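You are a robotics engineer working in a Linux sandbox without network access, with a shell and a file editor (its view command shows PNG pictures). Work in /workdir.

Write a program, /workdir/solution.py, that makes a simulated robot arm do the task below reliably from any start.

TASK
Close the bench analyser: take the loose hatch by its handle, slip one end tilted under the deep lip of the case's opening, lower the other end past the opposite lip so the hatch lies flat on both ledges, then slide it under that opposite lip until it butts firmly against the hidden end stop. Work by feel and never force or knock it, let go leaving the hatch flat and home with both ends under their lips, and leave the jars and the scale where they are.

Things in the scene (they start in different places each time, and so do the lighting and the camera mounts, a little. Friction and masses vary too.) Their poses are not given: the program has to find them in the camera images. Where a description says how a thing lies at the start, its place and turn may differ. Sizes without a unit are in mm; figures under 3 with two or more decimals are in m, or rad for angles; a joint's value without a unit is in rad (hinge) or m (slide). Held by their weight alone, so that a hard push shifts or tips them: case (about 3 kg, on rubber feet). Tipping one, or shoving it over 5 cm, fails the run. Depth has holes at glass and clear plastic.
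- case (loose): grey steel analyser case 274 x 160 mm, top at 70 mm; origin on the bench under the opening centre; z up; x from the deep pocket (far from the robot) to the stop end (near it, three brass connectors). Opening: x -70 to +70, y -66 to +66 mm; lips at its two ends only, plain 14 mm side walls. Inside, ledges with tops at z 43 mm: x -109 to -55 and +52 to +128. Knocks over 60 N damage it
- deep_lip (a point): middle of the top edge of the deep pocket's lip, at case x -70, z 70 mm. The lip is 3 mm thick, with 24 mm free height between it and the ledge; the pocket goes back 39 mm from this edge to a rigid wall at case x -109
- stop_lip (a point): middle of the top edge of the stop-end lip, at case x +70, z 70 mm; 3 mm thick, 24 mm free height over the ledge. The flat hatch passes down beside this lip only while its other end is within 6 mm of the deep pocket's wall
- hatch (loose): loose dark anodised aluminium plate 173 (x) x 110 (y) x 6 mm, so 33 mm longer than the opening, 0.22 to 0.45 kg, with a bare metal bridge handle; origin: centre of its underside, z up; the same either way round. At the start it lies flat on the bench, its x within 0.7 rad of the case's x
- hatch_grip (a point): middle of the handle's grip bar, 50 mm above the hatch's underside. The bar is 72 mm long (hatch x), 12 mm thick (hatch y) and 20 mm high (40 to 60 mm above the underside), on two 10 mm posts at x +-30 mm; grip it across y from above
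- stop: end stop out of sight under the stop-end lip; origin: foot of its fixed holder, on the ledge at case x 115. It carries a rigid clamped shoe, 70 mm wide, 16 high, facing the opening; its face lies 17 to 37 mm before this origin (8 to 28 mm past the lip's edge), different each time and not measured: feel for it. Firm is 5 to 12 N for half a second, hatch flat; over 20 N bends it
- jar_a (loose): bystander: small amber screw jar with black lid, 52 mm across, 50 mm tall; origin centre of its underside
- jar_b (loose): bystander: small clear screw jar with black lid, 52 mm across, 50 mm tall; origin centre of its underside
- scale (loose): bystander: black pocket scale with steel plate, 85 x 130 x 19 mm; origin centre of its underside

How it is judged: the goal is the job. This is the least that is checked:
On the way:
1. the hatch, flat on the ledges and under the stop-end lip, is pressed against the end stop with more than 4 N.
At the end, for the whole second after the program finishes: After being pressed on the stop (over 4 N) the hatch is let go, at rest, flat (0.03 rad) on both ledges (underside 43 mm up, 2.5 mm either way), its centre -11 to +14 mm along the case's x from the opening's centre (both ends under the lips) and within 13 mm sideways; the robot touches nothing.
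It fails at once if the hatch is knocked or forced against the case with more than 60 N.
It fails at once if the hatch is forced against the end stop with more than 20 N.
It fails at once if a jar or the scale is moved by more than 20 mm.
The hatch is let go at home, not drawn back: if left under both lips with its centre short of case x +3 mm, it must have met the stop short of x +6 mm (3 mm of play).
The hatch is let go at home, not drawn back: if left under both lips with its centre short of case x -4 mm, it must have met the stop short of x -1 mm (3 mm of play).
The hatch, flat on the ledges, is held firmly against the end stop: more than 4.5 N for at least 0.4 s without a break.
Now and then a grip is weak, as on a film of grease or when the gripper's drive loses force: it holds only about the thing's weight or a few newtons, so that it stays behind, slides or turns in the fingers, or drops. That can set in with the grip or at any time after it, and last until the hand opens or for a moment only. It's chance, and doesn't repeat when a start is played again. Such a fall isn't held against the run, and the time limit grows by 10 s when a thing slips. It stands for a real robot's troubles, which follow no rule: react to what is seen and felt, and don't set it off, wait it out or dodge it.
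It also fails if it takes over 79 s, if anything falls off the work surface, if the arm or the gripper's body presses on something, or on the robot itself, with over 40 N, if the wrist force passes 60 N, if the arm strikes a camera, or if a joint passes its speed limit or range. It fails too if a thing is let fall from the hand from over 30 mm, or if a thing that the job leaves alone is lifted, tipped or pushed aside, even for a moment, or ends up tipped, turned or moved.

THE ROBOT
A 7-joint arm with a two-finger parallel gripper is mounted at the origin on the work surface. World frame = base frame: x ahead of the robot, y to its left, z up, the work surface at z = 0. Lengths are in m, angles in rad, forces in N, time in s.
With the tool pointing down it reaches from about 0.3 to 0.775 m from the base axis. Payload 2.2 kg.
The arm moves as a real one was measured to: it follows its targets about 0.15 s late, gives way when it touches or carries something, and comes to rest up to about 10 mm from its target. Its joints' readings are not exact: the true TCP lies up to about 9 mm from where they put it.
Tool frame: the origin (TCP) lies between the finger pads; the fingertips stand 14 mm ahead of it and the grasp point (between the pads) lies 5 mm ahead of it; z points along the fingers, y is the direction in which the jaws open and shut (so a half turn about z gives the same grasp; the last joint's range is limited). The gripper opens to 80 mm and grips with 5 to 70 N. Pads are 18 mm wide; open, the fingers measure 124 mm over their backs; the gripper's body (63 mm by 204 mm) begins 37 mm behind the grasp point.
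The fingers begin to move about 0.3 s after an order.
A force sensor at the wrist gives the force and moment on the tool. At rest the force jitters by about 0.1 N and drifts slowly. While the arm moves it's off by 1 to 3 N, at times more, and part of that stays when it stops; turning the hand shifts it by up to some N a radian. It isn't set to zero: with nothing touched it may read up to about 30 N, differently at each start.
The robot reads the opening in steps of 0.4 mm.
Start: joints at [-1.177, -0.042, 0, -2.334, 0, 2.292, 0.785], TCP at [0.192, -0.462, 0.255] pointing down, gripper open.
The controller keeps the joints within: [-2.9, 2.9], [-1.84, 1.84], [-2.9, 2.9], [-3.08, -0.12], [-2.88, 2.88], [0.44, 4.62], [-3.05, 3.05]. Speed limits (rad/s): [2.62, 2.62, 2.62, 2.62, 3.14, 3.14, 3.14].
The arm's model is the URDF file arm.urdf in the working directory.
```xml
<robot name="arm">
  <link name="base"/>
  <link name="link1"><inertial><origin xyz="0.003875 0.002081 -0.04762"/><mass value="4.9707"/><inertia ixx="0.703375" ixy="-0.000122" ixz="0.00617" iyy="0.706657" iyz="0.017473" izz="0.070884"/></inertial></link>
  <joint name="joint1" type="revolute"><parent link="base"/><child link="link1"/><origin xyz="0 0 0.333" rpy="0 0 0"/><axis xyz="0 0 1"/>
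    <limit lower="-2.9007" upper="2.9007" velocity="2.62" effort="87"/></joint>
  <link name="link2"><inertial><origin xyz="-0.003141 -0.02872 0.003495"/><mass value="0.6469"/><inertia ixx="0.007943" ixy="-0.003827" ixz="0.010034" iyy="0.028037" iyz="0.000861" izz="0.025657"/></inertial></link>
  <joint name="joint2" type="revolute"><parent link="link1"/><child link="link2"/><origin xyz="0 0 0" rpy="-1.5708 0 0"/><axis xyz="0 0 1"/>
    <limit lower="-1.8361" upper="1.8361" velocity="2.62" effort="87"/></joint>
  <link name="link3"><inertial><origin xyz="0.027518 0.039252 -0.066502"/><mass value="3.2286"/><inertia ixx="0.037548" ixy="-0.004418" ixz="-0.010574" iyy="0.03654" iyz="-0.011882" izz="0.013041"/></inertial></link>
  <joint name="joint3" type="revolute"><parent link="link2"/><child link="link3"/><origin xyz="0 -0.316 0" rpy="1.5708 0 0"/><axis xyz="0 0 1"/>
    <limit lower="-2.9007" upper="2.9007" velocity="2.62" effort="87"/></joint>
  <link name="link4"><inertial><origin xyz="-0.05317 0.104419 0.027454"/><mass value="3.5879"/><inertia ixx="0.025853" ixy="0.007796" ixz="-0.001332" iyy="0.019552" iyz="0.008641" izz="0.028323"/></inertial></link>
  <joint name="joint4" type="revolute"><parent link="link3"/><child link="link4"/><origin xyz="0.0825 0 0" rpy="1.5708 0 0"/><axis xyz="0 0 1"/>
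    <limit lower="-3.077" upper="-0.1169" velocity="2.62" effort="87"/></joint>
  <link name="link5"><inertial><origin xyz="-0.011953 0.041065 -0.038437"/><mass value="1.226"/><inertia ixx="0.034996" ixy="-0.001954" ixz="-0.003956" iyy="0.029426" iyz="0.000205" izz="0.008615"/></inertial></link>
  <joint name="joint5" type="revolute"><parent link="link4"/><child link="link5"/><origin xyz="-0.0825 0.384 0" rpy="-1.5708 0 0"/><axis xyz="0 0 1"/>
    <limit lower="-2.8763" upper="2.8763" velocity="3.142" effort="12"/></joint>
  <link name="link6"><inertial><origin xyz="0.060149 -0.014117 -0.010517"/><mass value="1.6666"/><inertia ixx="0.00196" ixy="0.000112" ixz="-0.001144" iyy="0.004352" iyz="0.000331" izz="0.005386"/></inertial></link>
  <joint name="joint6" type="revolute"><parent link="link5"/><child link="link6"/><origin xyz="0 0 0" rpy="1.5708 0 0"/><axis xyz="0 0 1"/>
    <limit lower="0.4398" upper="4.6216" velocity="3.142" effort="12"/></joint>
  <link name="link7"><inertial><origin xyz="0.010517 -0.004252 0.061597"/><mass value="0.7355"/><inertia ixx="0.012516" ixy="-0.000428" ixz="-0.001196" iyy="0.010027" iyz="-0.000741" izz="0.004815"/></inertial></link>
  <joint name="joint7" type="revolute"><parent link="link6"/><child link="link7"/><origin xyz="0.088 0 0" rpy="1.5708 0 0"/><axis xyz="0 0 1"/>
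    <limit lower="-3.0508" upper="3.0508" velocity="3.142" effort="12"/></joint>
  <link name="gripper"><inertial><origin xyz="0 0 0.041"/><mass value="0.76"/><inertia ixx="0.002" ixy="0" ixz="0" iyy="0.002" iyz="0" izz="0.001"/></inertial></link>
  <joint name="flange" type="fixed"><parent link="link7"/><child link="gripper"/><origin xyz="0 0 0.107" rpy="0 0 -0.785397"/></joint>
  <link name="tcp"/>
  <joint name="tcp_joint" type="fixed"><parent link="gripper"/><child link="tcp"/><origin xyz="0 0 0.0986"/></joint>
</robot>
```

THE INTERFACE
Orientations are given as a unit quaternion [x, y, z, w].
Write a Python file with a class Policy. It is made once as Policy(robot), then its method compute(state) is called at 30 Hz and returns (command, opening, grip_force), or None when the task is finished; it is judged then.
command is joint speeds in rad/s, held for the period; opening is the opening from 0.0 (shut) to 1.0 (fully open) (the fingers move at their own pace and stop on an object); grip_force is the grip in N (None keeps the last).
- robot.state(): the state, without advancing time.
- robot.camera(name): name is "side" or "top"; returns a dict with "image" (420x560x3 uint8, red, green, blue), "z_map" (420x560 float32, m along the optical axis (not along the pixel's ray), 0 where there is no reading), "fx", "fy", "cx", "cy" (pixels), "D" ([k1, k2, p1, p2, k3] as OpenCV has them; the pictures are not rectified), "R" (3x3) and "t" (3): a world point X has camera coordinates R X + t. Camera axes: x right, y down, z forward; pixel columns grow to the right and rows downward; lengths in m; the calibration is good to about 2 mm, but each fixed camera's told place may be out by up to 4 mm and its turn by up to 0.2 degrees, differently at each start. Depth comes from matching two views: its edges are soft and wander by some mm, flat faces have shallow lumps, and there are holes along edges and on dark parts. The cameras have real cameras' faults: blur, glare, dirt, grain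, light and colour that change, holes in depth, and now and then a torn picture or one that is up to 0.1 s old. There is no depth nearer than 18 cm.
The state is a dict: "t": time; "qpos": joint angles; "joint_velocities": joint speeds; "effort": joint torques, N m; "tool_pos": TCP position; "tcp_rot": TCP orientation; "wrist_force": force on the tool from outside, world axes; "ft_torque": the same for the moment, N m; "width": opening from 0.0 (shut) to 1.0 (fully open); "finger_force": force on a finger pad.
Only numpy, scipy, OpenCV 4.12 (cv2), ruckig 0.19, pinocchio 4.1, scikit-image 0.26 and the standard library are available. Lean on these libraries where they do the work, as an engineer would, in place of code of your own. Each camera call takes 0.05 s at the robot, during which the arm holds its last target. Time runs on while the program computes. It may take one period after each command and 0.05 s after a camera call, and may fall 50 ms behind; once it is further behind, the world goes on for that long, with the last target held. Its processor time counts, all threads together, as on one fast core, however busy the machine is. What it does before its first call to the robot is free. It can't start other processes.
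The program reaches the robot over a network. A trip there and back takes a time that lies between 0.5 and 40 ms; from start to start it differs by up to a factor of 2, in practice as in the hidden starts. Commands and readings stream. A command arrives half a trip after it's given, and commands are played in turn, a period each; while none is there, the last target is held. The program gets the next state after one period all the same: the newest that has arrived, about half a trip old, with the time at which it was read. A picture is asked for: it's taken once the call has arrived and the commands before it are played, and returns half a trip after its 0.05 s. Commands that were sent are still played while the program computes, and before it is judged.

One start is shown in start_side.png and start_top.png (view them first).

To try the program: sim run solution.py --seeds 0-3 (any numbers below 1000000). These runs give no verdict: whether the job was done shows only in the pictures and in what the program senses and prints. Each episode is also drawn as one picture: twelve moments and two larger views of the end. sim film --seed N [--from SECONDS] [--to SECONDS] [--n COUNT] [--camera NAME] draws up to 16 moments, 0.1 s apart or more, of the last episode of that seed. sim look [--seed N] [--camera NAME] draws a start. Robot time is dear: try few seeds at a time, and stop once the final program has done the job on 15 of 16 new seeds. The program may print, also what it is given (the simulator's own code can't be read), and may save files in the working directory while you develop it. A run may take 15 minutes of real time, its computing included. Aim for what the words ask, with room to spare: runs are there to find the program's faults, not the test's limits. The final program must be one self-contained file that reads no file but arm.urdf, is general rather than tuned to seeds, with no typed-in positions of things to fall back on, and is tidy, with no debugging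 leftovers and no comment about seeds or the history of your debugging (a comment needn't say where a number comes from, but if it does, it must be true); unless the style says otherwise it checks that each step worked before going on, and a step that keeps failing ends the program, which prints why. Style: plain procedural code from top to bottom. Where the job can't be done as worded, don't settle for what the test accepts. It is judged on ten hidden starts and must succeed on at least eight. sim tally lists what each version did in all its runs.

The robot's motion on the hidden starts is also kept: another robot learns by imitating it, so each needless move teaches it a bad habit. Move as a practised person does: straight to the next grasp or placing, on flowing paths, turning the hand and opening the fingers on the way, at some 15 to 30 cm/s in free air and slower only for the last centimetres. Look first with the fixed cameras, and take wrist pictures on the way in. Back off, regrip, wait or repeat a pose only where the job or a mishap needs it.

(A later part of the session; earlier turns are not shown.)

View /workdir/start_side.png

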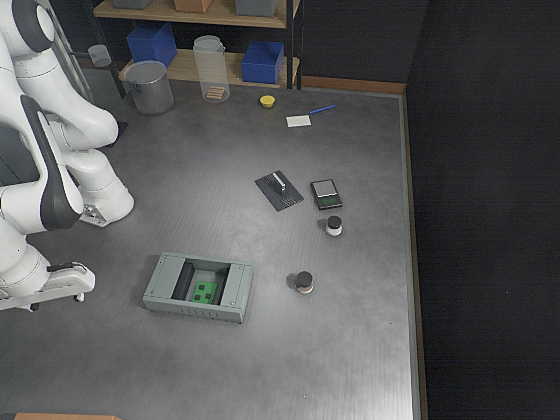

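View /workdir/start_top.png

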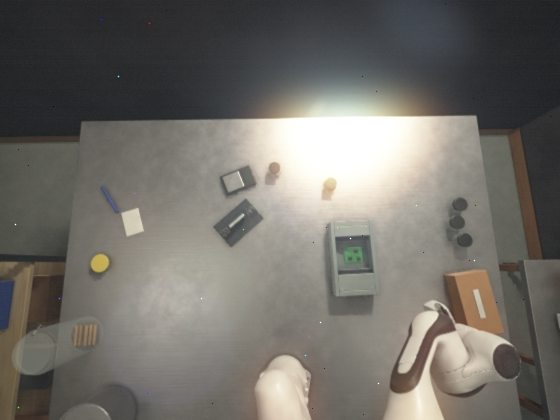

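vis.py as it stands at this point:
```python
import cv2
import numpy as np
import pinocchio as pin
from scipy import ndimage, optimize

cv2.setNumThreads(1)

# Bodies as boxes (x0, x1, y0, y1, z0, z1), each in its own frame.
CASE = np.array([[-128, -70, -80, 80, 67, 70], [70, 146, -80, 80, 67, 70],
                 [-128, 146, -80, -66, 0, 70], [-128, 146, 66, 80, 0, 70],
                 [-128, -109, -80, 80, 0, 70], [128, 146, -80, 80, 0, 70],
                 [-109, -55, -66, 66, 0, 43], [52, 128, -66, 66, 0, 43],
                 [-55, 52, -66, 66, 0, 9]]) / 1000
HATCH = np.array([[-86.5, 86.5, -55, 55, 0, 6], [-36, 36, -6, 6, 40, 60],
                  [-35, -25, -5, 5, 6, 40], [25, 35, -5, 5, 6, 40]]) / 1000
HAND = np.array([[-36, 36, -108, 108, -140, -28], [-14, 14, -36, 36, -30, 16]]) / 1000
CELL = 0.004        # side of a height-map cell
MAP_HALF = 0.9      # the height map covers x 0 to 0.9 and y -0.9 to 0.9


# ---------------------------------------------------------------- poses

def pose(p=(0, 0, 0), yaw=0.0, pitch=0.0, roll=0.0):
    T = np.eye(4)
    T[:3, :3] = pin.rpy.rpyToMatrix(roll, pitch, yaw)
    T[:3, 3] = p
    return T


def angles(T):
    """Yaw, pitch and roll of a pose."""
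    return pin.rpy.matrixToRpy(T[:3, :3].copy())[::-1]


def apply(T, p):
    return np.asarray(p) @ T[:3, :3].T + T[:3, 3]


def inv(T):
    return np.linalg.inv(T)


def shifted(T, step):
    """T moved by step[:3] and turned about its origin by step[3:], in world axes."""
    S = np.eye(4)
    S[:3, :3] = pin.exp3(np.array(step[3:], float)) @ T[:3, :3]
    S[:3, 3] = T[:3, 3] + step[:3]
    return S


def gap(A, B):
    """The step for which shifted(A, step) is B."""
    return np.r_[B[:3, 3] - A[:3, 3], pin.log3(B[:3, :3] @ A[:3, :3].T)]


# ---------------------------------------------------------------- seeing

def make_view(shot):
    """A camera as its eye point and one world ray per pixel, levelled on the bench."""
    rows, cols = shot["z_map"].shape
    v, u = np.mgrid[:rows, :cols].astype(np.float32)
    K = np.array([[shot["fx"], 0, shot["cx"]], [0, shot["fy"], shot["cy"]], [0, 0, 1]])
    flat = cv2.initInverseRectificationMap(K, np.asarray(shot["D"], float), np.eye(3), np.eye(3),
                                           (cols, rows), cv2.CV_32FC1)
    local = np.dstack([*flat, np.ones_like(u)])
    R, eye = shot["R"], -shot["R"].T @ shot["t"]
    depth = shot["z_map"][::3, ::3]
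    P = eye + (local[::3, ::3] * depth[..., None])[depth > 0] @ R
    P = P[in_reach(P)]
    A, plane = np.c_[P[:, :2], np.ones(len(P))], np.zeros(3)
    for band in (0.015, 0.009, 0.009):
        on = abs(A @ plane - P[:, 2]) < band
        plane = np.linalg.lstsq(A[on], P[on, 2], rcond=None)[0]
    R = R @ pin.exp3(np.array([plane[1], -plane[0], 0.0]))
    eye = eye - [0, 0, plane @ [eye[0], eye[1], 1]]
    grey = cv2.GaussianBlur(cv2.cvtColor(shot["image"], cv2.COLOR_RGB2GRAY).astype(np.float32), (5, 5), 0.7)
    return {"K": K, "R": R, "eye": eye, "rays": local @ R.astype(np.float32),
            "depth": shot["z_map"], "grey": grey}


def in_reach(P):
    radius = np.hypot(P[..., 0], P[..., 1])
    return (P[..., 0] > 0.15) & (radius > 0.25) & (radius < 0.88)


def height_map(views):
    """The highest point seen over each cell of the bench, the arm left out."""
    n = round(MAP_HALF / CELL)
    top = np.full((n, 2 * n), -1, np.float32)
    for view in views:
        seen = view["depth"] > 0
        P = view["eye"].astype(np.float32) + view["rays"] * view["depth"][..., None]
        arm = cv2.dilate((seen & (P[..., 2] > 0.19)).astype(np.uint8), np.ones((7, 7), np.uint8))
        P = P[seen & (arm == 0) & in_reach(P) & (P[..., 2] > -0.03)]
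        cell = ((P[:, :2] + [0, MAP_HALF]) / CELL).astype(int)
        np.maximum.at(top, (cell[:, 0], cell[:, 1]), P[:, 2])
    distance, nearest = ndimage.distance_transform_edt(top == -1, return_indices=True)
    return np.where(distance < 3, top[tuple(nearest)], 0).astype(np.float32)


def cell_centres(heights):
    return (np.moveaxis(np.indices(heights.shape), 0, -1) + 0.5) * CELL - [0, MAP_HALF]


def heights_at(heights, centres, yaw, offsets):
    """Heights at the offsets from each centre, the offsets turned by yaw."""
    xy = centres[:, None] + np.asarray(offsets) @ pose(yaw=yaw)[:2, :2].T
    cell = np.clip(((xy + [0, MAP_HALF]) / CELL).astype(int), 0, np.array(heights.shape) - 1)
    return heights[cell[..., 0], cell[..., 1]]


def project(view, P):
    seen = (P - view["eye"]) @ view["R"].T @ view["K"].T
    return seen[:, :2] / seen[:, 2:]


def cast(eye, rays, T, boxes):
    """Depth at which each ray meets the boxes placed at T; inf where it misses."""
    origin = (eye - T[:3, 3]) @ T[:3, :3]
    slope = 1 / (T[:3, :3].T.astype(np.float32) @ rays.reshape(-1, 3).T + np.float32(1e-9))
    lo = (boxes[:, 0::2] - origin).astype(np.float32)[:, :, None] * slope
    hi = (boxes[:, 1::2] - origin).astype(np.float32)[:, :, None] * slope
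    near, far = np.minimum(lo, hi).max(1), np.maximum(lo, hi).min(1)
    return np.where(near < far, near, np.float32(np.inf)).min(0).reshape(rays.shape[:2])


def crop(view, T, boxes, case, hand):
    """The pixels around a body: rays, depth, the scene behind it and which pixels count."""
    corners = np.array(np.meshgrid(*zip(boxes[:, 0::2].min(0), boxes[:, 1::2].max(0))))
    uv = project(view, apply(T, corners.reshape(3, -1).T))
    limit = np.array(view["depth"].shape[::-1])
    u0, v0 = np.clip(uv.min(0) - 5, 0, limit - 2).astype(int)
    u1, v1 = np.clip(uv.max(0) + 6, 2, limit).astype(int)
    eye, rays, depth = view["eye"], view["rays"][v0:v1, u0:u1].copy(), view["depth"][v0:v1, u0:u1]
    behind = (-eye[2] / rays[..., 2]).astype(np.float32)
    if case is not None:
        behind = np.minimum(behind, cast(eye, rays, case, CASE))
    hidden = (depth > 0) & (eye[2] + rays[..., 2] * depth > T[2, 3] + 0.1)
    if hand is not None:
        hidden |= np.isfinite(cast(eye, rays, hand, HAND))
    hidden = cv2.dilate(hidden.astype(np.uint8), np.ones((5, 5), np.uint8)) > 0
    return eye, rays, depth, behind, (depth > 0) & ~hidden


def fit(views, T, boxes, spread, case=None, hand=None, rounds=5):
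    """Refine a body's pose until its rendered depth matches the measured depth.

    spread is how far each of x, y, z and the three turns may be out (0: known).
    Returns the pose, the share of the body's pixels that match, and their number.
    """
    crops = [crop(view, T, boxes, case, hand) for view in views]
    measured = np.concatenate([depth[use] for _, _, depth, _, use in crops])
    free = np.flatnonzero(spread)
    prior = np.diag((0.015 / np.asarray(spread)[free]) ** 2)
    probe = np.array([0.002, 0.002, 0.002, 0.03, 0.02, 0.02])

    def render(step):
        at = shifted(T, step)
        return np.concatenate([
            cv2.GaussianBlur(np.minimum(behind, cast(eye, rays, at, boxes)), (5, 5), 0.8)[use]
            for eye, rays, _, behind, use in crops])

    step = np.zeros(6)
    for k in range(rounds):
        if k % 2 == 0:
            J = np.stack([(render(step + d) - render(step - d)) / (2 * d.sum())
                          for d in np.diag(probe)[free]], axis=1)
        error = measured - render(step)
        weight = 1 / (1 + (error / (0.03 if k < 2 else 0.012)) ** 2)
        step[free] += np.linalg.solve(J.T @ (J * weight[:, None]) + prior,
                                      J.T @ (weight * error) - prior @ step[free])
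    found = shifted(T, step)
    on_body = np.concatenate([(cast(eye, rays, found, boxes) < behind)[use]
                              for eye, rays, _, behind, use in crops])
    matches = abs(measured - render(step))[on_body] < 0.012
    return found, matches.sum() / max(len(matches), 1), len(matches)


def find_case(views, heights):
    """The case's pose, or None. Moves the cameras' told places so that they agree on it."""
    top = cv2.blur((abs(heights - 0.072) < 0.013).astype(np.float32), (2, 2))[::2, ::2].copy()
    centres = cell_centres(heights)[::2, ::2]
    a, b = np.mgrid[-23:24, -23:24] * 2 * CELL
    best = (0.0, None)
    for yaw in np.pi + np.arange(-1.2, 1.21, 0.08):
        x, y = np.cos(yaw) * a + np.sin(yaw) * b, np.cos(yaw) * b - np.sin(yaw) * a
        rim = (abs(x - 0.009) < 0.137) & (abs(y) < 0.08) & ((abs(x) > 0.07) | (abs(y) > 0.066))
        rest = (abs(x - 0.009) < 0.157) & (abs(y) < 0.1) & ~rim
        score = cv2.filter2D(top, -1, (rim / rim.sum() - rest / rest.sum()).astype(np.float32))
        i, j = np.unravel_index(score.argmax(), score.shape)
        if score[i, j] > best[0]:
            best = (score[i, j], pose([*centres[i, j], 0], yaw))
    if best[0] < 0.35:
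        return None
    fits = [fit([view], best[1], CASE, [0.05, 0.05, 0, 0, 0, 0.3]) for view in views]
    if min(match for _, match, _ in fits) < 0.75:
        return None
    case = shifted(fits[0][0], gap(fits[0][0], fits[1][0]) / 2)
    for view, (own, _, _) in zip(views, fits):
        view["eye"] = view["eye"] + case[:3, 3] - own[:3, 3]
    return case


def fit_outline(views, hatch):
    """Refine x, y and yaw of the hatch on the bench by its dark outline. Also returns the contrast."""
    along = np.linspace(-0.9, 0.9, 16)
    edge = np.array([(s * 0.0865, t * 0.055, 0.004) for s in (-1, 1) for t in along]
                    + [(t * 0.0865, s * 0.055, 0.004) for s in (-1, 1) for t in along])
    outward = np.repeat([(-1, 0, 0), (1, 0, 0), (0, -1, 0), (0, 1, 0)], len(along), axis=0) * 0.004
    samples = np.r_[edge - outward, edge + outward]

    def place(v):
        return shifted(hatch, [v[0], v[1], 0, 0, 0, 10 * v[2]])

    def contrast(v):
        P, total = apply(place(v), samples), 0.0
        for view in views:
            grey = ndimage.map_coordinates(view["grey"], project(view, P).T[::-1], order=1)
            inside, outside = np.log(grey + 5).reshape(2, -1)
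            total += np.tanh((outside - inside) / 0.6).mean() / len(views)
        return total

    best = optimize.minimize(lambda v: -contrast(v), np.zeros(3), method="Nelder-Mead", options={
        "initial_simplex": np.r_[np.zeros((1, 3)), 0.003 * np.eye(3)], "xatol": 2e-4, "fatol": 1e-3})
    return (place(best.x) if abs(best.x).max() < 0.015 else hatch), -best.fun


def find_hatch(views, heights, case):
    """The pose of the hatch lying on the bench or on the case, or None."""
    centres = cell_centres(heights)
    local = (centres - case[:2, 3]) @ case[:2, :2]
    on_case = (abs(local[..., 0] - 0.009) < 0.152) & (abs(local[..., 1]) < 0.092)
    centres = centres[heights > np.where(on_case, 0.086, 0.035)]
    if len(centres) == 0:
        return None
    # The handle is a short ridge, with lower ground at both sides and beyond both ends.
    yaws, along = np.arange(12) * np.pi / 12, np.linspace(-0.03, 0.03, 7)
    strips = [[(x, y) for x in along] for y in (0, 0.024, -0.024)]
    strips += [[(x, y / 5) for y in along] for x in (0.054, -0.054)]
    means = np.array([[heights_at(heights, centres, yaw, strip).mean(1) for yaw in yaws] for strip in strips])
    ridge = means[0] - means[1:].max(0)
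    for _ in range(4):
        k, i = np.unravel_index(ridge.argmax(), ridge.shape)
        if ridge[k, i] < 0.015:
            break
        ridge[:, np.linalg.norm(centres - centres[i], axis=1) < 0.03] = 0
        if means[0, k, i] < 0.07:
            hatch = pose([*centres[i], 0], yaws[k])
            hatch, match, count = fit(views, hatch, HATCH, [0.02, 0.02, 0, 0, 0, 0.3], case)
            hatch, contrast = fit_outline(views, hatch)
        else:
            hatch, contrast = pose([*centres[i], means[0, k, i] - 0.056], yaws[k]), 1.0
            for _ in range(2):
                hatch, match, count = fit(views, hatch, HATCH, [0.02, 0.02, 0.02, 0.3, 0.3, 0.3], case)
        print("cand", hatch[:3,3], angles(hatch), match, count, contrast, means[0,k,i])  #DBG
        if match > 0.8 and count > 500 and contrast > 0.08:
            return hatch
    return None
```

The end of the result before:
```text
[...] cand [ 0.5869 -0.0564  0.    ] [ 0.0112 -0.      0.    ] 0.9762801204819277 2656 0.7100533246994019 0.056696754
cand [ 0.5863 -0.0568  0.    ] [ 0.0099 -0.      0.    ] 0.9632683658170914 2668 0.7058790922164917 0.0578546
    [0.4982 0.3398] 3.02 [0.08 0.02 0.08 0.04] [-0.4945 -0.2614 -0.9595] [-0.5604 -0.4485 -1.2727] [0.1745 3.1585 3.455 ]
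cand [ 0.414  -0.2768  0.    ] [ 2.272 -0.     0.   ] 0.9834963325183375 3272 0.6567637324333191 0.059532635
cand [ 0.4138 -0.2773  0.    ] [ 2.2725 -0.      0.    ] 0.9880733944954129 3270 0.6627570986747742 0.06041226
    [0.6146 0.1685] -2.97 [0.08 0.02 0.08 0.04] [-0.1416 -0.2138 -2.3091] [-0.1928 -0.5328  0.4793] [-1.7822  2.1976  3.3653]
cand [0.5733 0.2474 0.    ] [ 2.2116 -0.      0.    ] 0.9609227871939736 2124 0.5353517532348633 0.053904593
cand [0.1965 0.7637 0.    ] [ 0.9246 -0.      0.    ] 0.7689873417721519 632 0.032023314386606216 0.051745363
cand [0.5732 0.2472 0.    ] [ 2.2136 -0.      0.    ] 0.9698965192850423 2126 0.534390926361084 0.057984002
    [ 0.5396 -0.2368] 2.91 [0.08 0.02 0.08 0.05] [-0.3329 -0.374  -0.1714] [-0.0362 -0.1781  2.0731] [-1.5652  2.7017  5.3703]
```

```bash
cd /workdir; sed -i 's/match > 0.8 and count > 500 and contrast > 0.08/match > 0.85 and count > 500 and contrast > 0.15/' vis.py; cat > exp1.txt <<'E'

import pickle, types
DT=1/30
GRASP=pose([0,0,0.054],pitch=np.pi)
TIP=pose([0.0865,0,0])
def fk(arm,q):
    J=pin.computeFrameJacobian(arm.model,arm.data,q,arm.tcp,pin.LOCAL_WORLD_ALIGNED)
    pin.framesForwardKinematics(arm.model,arm.data,q)
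    return arm.data.oMf[arm.tcp].homogeneous.copy(),J
def step(arm,T):
    q=arm.q.copy()
    for k in range(2):
        at,J=fk(arm,q);Ji=J.T@np.linalg.inv(J@J.T+1e-5*np.eye(6))
        rest=np.zeros(7);rest[2]=-0.03*q[2]
        q+=Ji@gap(at,T)+(np.eye(7)-Ji@J)@rest
    v=(q-arm.q)/DT;v/=max(1,abs(v).max()/2)
    arm.q=arm.q+v*DT;arm.ref=T
    s=arm.state
    arm.log.append(dict(s,qc=arm.q.copy(),ref=T,tag=arm.tag))
    arm.state=yield v,arm.opening,arm.grip
    arm.at=fk(arm,arm.state['qpos'])[0]
def ease(u):
    u=np.clip(u,0,1);return u**3*(10-15*u+6*u*u)
def travel(arm,legs):
    start=arm.ref;prev=start;plan=[]
    for T,t0,d in legs: plan.append((gap(prev,T),t0,d));prev=T
    end=max(t0+d for _,t0,d in plan)
    for t in np.arange(DT,end+DT,DT):
        T=start
        for g,t0,d in plan:T=shifted(T,g*ease((t-t0)/d))
        yield from step(arm,T)
def wait(arm,d):
    for _ in range(round(d/DT)):yield from step(arm,arm.ref)
def up(T,h):return shifted(T,[0,0,h,0,0,0])
def job(arm,robot):
    shots=[robot.camera(n) for n in('side','top')];views=[make_view(s) for s in shots]
    H=height_map(views);case=find_case(views,H);hatch=find_hatch(views,H,case)
    if hatch[:3,0]@case[:3,0]<0:hatch=hatch@pose(yaw=np.pi)
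    arm.out.update(case=case,hatch=hatch,shots=shots)
    G=hatch@GRASP;arm.opening=.6;arm.tag='reach'
    yield from travel(arm,[(up(G,.11),0,3.2),(G,2.4,1.5)])
    arm.tag='settle';yield from wait(arm,1)
    arm.opening=0;arm.grip=60;arm.tag='close';yield from wait(arm,1.3)
    held=inv(hatch)@arm.at
    def at(x,z,th):return case@pose([x,0,z],pitch=-th)@TIP@held
    arm.tag='carry'
    yield from travel(arm,[(up(G,.11),0,1.2),(at(-.05,.105,.28),.6,2.6)])
    arm.tag='hover';yield from wait(arm,.8)
    sh=[robot.camera(n) for n in('side','top')]
    arm.out.update(sh=sh,at=arm.at,held=held)
    vs=[dict(v,depth=s['z_map']) for v,s in zip(views,sh)]
    guess=arm.at@inv(held)
    h,m,c=fit(vs,guess,HATCH,[.01,.01,.01,.03,.05,.03],case,arm.at,6)
    print('inhand',gap(guess,h)*1e3,m,c)
    held=inv(h)@arm.at
    bias=arm.ref[:3,3]-arm.at[:3,3];print('bias',bias)
    def at2(x,z,th):return shifted(at(x,z,th),[*bias,0,0,0])
    arm.tag='enter'
    yield from travel(arm,[(at2(-.055,.053,.28),0,1.3),(at2(-.09,.052,.28),1.0,1.2)])
    yield from wait(arm,.5)
    for tag,d in(('down',np.array([0,0,-1.])),('wall',-case[:3,0])):
        arm.tag=tag;f0=arm.state['wrist_force'].copy()
        for k in range(150):
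            yield from step(arm,shifted(arm.ref,[*(d*.008*DT),0,0,0]))
            if (arm.state['wrist_force']-f0)@d<-6:break
        arm.tag=tag+'_hold';yield from wait(arm,.7)
        print(tag,apply(inv(case)@arm.at@inv(held),[-.0865,0,0]))
        arm.tag=tag+'_back'
        for k in range(20):yield from step(arm,shifted(arm.ref,[*(-d*.008*DT),0,0,0]))
        yield from wait(arm,.5)
    arm.out.update(held2=held,log=arm.log)
    import time;fn='/workdir/data/e_%.3f_%.3f.pkl'%tuple(case[:2,3]);pickle.dump(arm.out,open(fn,'wb'));print(fn)
class Policy:
    def __init__(s,robot):
        np.set_printoptions(precision=4,suppress=True)
        m=pin.buildModelFromUrdf('arm.urdf')
        a=s.arm=types.SimpleNamespace(model=m,data=m.createData(),tcp=m.getFrameId('tcp'),opening=1.,grip=40.,log=[],out={},tag='')
        a.state=robot.state();a.q=a.state['qpos'].copy();a.ref=a.at=fk(a,a.q)[0]
        s.g=job(a,robot);s.first=True
    def compute(s,st):
        try:
            r=s.g.send(None if s.first else st);s.first=False;return r
        except StopIteration:return None
E
cat vis.py exp1.txt > exp1.py; sim run exp1.py --seeds 0-2; ls pics
```

```text
seed 0: ran (24.56 s, 0.22 s of it while the program computed)
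  peaks (forces smoothed over 0.04 s; joint_speed as a share of its limit): {'wrist_N': 8.01, 'joint_speed': 0.4}
  printed:
    cand [0.5015 0.3414 0.    ] [ 0.2538 -0.      0.    ] 0.9754369390647142 2117 0.5083087086677551 0.057448287
    inhand [ 5.48   -0.0849 -0.6401 -0.7355 19.8495  2.2001] 0.9714811407543699 1087
    bias [ 0.0001 -0.0019  0.0036]
    down [-0.0873 -0.0005  0.0406]
    wall [-0.1085 -0.0003  0.0425]
    /workdir/data/e_0.561_-0.165.pkl
seed 1: ran (24.47 s, 0.23 s of it while the program computed)
  peaks (forces smoothed over 0.04 s; joint_speed as a share of its limit): {'wrist_N': 8.04, 'joint_speed': 0.18}
  printed:
    cand [0.1997 0.7909 0.    ] [ 0.3503 -0.      0.    ] 0.7604327666151468 647 -0.005634876433759928 0.048383456
    cand [ 0.616  -0.1174  0.    ] [ 0.319 -0.     0.   ] 0.9756182514803204 2871 0.6077895760536194 0.05640128
    inhand [-2.9134  6.2532 -0.9042 -1.0095 12.0527 28.2178] 0.9329446064139941 1029
    bias [0.0003 0.003  0.0048]
    down [-0.0876 -0.0003  0.0408]
    wall [-0.1074 -0.0005  0.0427]
    /workdir/data/e_0.559_0.222.pkl
seed 2: ran (24.3 s, 0.23 s of it while the program computed)
  peaks (forces smoothed over 0.04 s; joint_speed as a share of its limit): {'wrist_N': 7.69, 'joint_speed': 0.39}
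  printed:
    cand [0.4684 0.3162 0.    ] [ 2.8023 -0.      0.    ] 0.9836773883821411 2083 0.639471173286438 0.05910417
    inhand [  4.8832   1.6926  -5.4255 -14.4084  17.3918  14.9481] 0.9721627408993576 934
    bias [-0.0003 -0.0022  0.0045]
    down [-0.0875 -0.0012  0.0426]
    wall [-0.1073  0.0002  0.0442]
    /workdir/data/e_0.536_-0.291.pkl
seed 0 drawn, picture: /workdir/pics/film_19_0.png
seed 1 drawn, picture: /workdir/pics/film_19_1.png
seed 2 drawn, picture: /workdir/pics/film_19_2.png
3 run
film_19_0.png
film_19_1.png
film_19_2.png
```

```bash
cd /workdir; cat > plot.py <<'E'
import numpy as np,cv2
COL=[(0,0,220),(0,150,0),(220,0,0),(0,160,200),(200,0,200),(160,160,0),(0,0,0)]
def plot(t,panels,tags,fn,W=1700,h=190):
    ims=[];X=lambda t_:(60+(np.asarray(t_)-t[0])/(t[-1]-t[0])*(W-70)).astype(int)
    for name,Y in panels:
        Y=np.asarray(Y,float).reshape(len(t),-1);im=np.full((h,W,3),255,'B');lo,hi=np.nanmin(Y),np.nanmax(Y)+1e-9
        f=lambda y:(h-8-(np.asarray(y)-lo)/(hi-lo)*(h-22)).astype(int)
        st=10**np.floor(np.log10((hi-lo)/2));st*=(5 if (hi-lo)/st>16 else 2 if (hi-lo)/st>8 else 1)
        for g in np.arange(np.ceil(lo/st),hi/st)*st:
            cv2.line(im,(60,int(f(g))),(W,int(f(g))),(220,220,220));cv2.putText(im,'%.4g'%g,(2,int(f(g))+4),0,.4,(0,0,0))
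        for i in range(len(t)):
            if i==0 or tags[i]!=tags[i-1]:
                x=int(X(t[i]));cv2.line(im,(x,0),(x,h),(170,170,170))
                if not ims:cv2.putText(im,tags[i],(x+2,25+12*(i%3)),0,.4,(0,0,0))
        for s in range(int(t[0])+1,int(t[-1])+1):cv2.putText(im,str(s),(int(X(s)),h-1),0,.3,(90,90,90))
        for k in range(Y.shape[1]):cv2.polylines(im,[np.c_[X(t),f(np.nan_to_num(Y[:,k]))].astype(np.int32)],False,COL[k],1,cv2.LINE_AA)
        cv2.putText(im,name,(65,12),0,.45,(0,0,0));ims.append(im)
    cv2.imwrite(fn,np.vstack(ims))
E
cat > a1.py <<'E'
from vis import *
from plot import plot
import pickle,glob,sys
from scipy.spatial.transform import Rotation as Ro
for n,f in enumerate(sorted(glob.glob('data/e_*'))):
    d=pickle.load(open(f,'rb'));L=d['log'];A=lambda k:np.array([l[k] for l in L]);C=d['case'][:3,:3]
    t=A('t');T=np.tile(np.eye(4),(len(L),1,1));T[:,:3,3]=A('tool_pos');T[:,:3,:3]=Ro.from_quat(A('tcp_rot')).as_matrix()
    g=np.array([gap(a,b) for a,b in zip(T,A('ref'))])*1e3
    tip=np.array([apply(inv(d['case'])@a@inv(d['held2']),[-.0865,0,0]) for a in T])*1e3
    plot(t,[('ref-pos',(g[:,:3]@C).clip(-12,12)),('ref-rot',(g[:,3:]@C).clip(-30,30)),('dq mrad',((A('qc')-A('qpos'))*1e3).clip(-20,20)),('F',(A('wrist_force')-A('wrist_force')[0])@C),('M',(A('ft_torque')-A('ft_torque')[0])@C),('tip',(tip-[-100,0,43]).clip(-15,15)),('w,ff',np.c_[A('width')*80,A('finger_force')])],list(A('tag')),f'p{n}.png')
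    print(A('width')[-1]*80,A('finger_force')[-1],np.unique(np.diff(t).round(3),return_counts=True))
E
python3 a1.py
```

View /workdir/p1.png

View /workdir/p2.png

View /workdir/pics/film_19_0.png

```text
11.575652173913042 60.030999183654785 (array([0.033, 0.133, 0.367]), array([674,   1,   1]))
11.575652173913042 60.005950927734375 (array([0.033, 0.133, 0.375]), array([679,   1,   1]))
11.575652173913042 60.018094182014465 (array([0.033, 0.142, 0.35 ]), array([682,   1,   1]))
```

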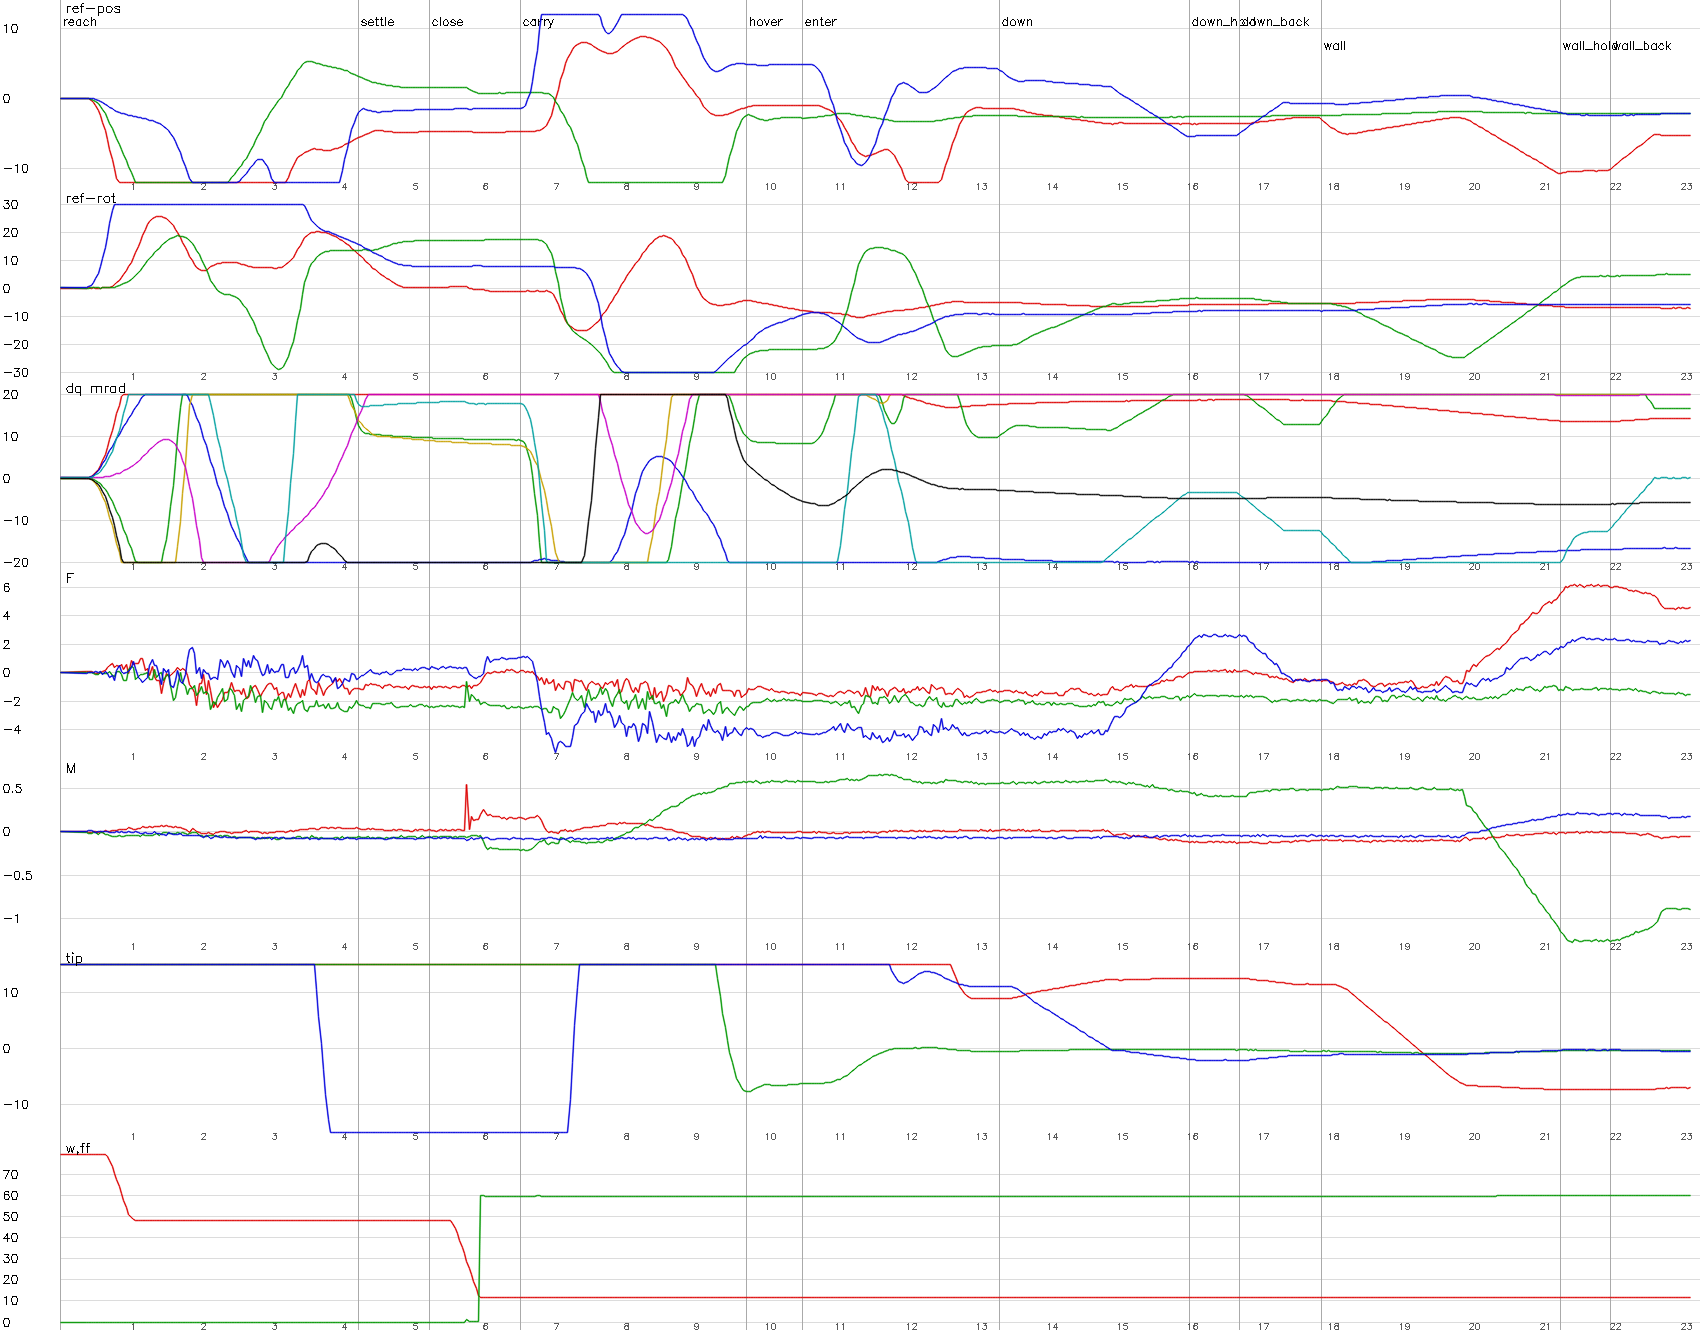

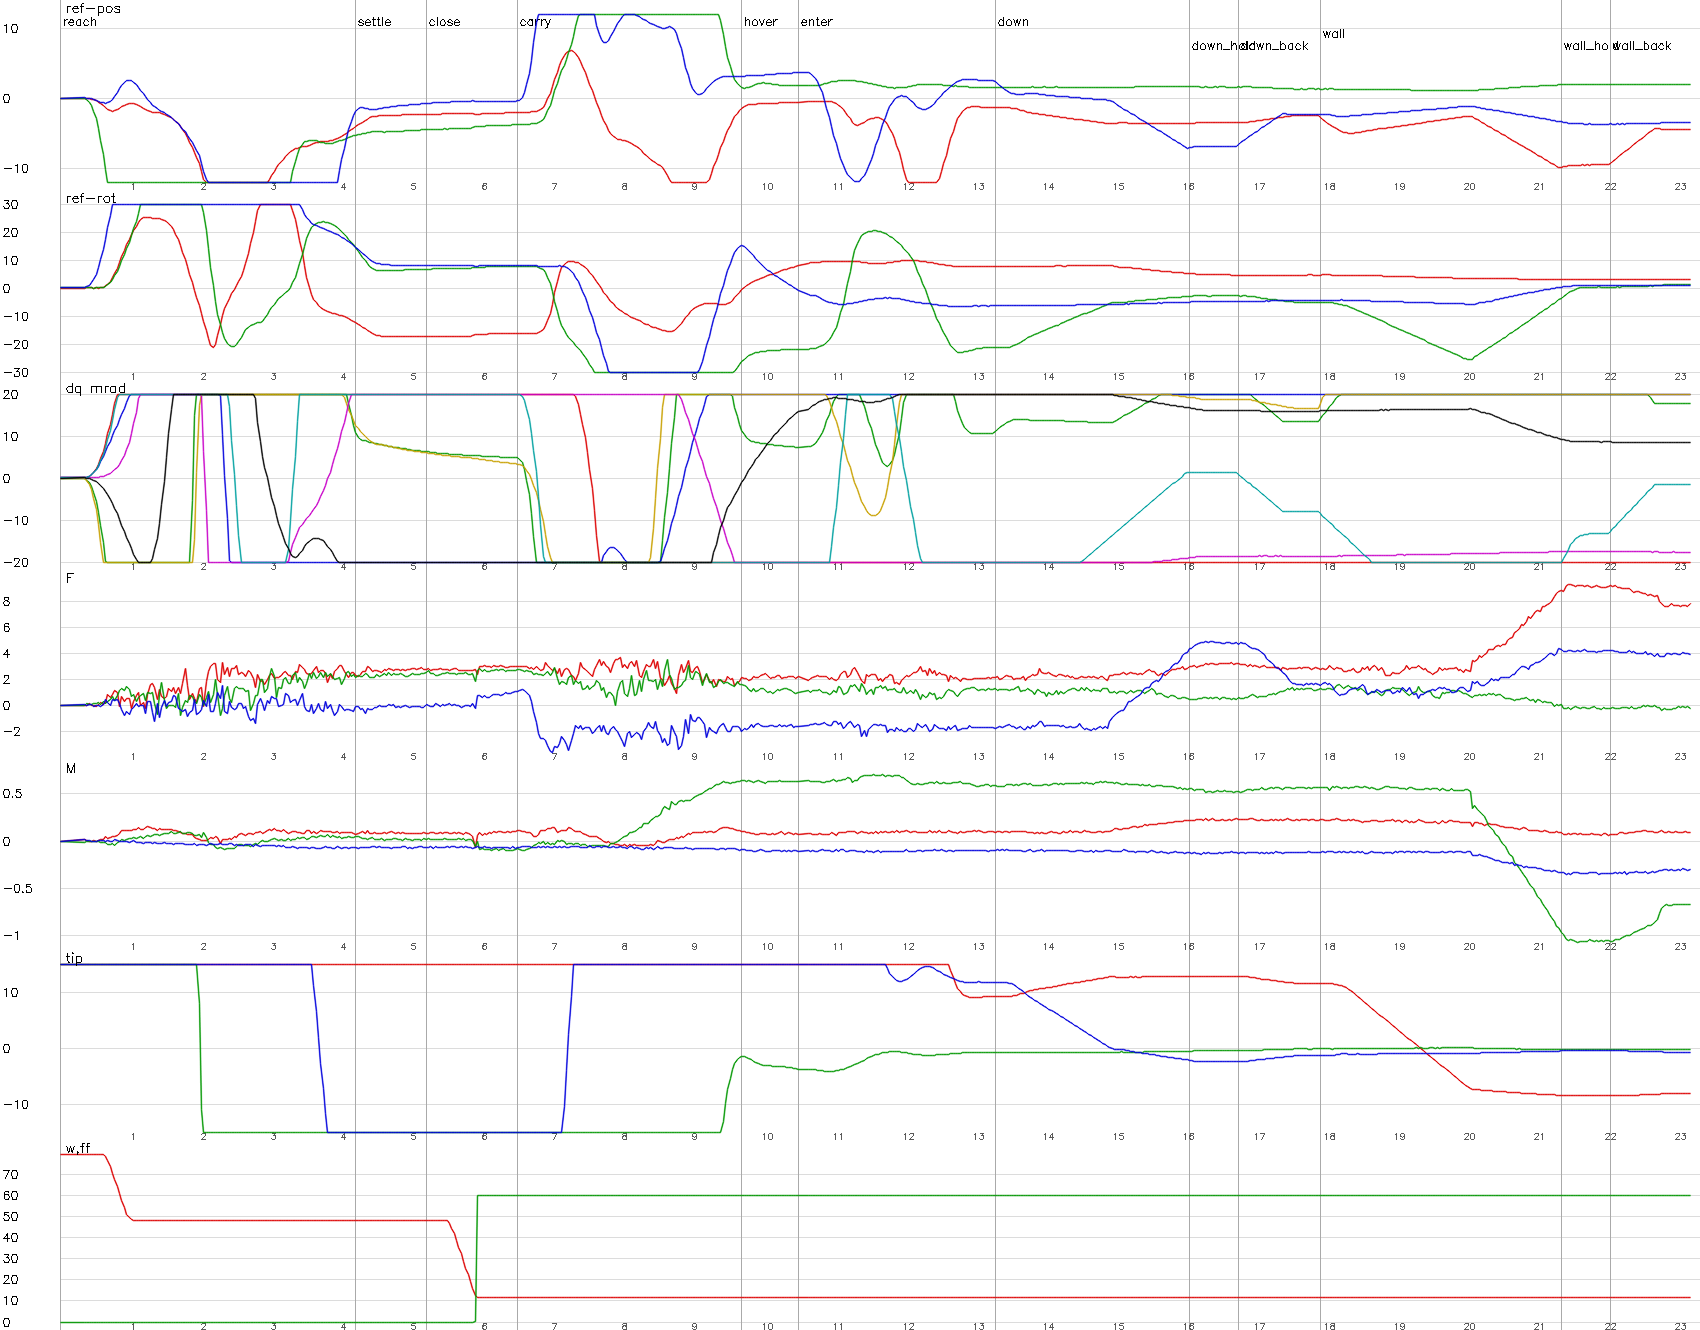

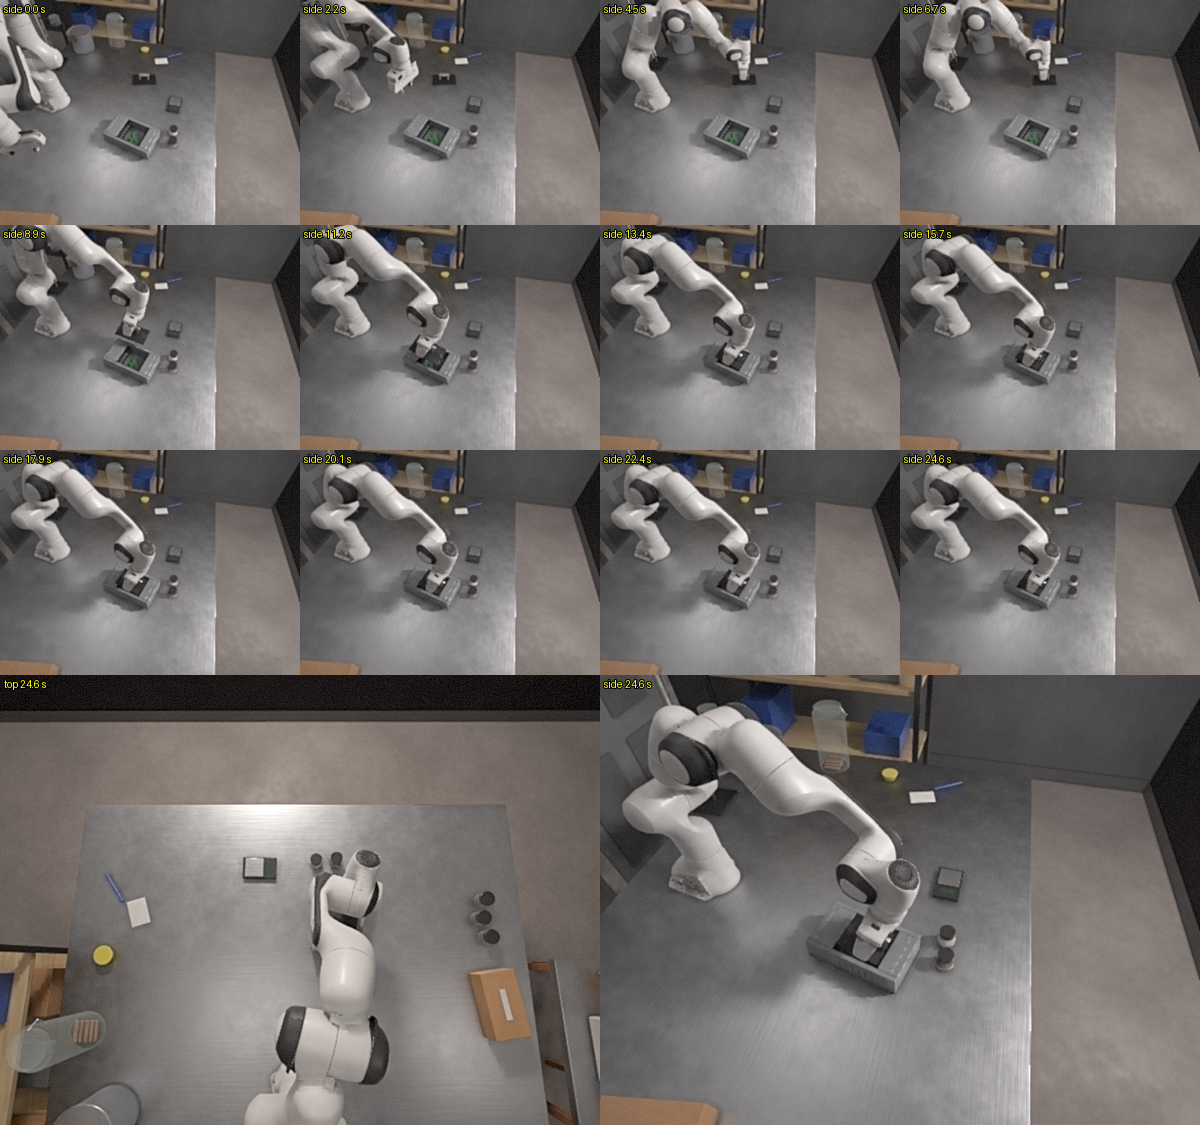

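```bash
cd /workdir; cat > a2.py <<'E'
from vis import *
import pickle,glob
from scipy.spatial.transform import Rotation as Ro
from scipy import signal
np.set_printoptions(precision=3,suppress=True,linewidth=200)
m=pin.buildModelFromUrdf('arm.urdf');D=m.createData();fid=m.getFrameId('tcp');ims=[]
for n,f in enumerate(sorted(glob.glob('data/e_*'))):
    d=pickle.load(open(f,'rb'));L=d['log'];A=lambda k:np.array([l[k] for l in L]);tag=A('tag')
    p=A('tool_pos');r=A('ref')[:,:3,3];sel=(tag=='reach')|(tag=='carry')|(tag=='enter')
    best=[]
    for dl in range(0,7):
        for a in (1,.6,.45,.35,.3,.25,.2,.15):
            y=signal.lfilter([a],[1,a-1],np.r_[np.zeros((dl,3)),r-r[0]][:len(r)],axis=0)+r[0]
            best.append((np.sqrt(((y-p)[sel]**2).sum(1).mean())*1e3,dl,a))
    print(np.array(sorted(best)[:4]))
    Rm=Ro.from_quat(A('tcp_rot')).as_matrix()
    i=np.flatnonzero(np.char.startswith(tag,'down')|np.char.startswith(tag,'wall'))
    F=A('wrist_force')[i];M=A('ft_torque')[i];F=F-F[:20].mean(0);M=M-M[:20].mean(0)
    tip=apply(inv(d['held2']),[-.0865,0,0]);R=Rm[i[0]];y=d['case'][:3,1]
    for s in (-.0986,-.15,-.18,-.2056,-.23):
        Mt=M+np.cross(R@(np.array([0,0,s])-tip),F);print(s,(Mt@y)[::20])
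    print('q',A('qpos')[-1])
    v=make_view(d['shots'][0]);v2=make_view(d['shots'][1]);c=find_case([v,v2],height_map([v,v2]));v['depth']=d['sh'][0]['z_map']
    h=d['at']@inv(d['held2']);eye,rays,dep,beh,use=crop(v,h,HATCH,c,d['at'])
    e=dep-cv2.GaussianBlur(np.minimum(beh,cast(eye,rays,h,HATCH)),(5,5),.8)
    im=cv2.applyColorMap(np.clip(e/.03*128+128,0,255).astype('B'),cv2.COLORMAP_TURBO);im[~use]//=3
    u=project(v,h[None,:3,3])[0].astype(int)
    ims.append(np.vstack([cv2.resize(im,(480,480),interpolation=0),cv2.resize(d['sh'][0]['image'][u[1]-60:u[1]+60,u[0]-60:u[0]+60,::-1],(480,480))]))
cv2.imwrite('o.png',np.hstack(ims))
E
python3 a2.py
```

View /workdir/o.png

```text
[[8.773 3.    0.3  ]
 [8.824 4.    0.45 ]
 [8.929 5.    0.6  ]
 [9.267 5.    1.   ]]
-0.0986 [ 0.037  0.026 -0.04  -0.053 -0.209 -0.241 -0.071 -0.074 -0.147 -0.104 -0.177 -0.51  -0.741 -0.766 -0.635]
-0.15 [ 0.051  0.025 -0.049  0.027 -0.058 -0.092  0.015 -0.014 -0.098 -0.046 -0.071 -0.231 -0.3   -0.342 -0.278]
-0.18 [ 0.06   0.025 -0.055  0.073  0.031 -0.005  0.065  0.02  -0.07  -0.013 -0.01  -0.068 -0.043 -0.095 -0.07 ]
-0.2056 [ 0.067  0.025 -0.06   0.113  0.106  0.069  0.108  0.05  -0.045  0.016  0.042  0.072  0.177  0.116  0.108]
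-0.23 [ 0.074  0.025 -0.064  0.151  0.177  0.14   0.148  0.079 -0.022  0.043  0.092  0.204  0.386  0.317  0.277]
q [-0.466  0.682 -0.017 -1.574 -0.06   1.987  0.555]
[[8.202 4.    0.45 ]
 [8.211 3.    0.3  ]
 [8.276 5.    0.6  ]
 [8.384 5.    1.   ]]
-0.0986 [-0.003 -0.011 -0.023 -0.066 -0.161 -0.199 -0.102 -0.112 -0.124 -0.125 -0.179 -0.483 -0.785 -0.85  -0.762]
-0.15 [ 0.002 -0.016 -0.033 -0.013 -0.012 -0.028  0.007 -0.019 -0.062 -0.065 -0.059 -0.202 -0.343 -0.391 -0.346]
-0.18 [ 0.005 -0.02  -0.039  0.019  0.075  0.071  0.071  0.035 -0.026 -0.03   0.011 -0.038 -0.086 -0.124 -0.104]
-0.2056 [ 0.008 -0.022 -0.044  0.046  0.149  0.157  0.125  0.082  0.005  0.     0.071  0.101  0.134  0.105  0.103]
-0.23 [ 0.011 -0.025 -0.048  0.071  0.22   0.238  0.176  0.126  0.034  0.029  0.128  0.235  0.344  0.322  0.3  ]
q [ 0.339  0.678  0.017 -1.589  0.025  1.978  0.928]
[[8.791 3.    0.3  ]
 [8.8   4.    0.45 ]
 [8.917 5.    0.6  ]
 [9.183 5.    1.   ]]
-0.0986 [-0.003  0.032  0.038 -0.076 -0.206 -0.25  -0.151 -0.093 -0.089 -0.066 -0.155 -0.438 -0.706 -0.791 -0.709]
-0.15 [-0.008  0.055  0.039 -0.034 -0.096 -0.116 -0.055 -0.017 -0.032  0.001 -0.098 -0.243 -0.316 -0.373 -0.322]
-0.18 [-0.012  0.068  0.039 -0.01  -0.032 -0.039  0.     0.027  0.001  0.04  -0.065 -0.13  -0.088 -0.13  -0.096]
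-0.2056 [-0.014  0.079  0.039  0.011  0.022  0.028  0.048  0.064  0.03   0.074 -0.036 -0.033  0.107  0.078  0.097]
-0.23 [-0.017  0.09   0.039  0.031  0.074  0.091  0.093  0.1    0.057  0.105 -0.009  0.059  0.292  0.276  0.28 ]
q [-0.268  0.614 -0.021 -1.707 -0.003  2.045  0.748]
```

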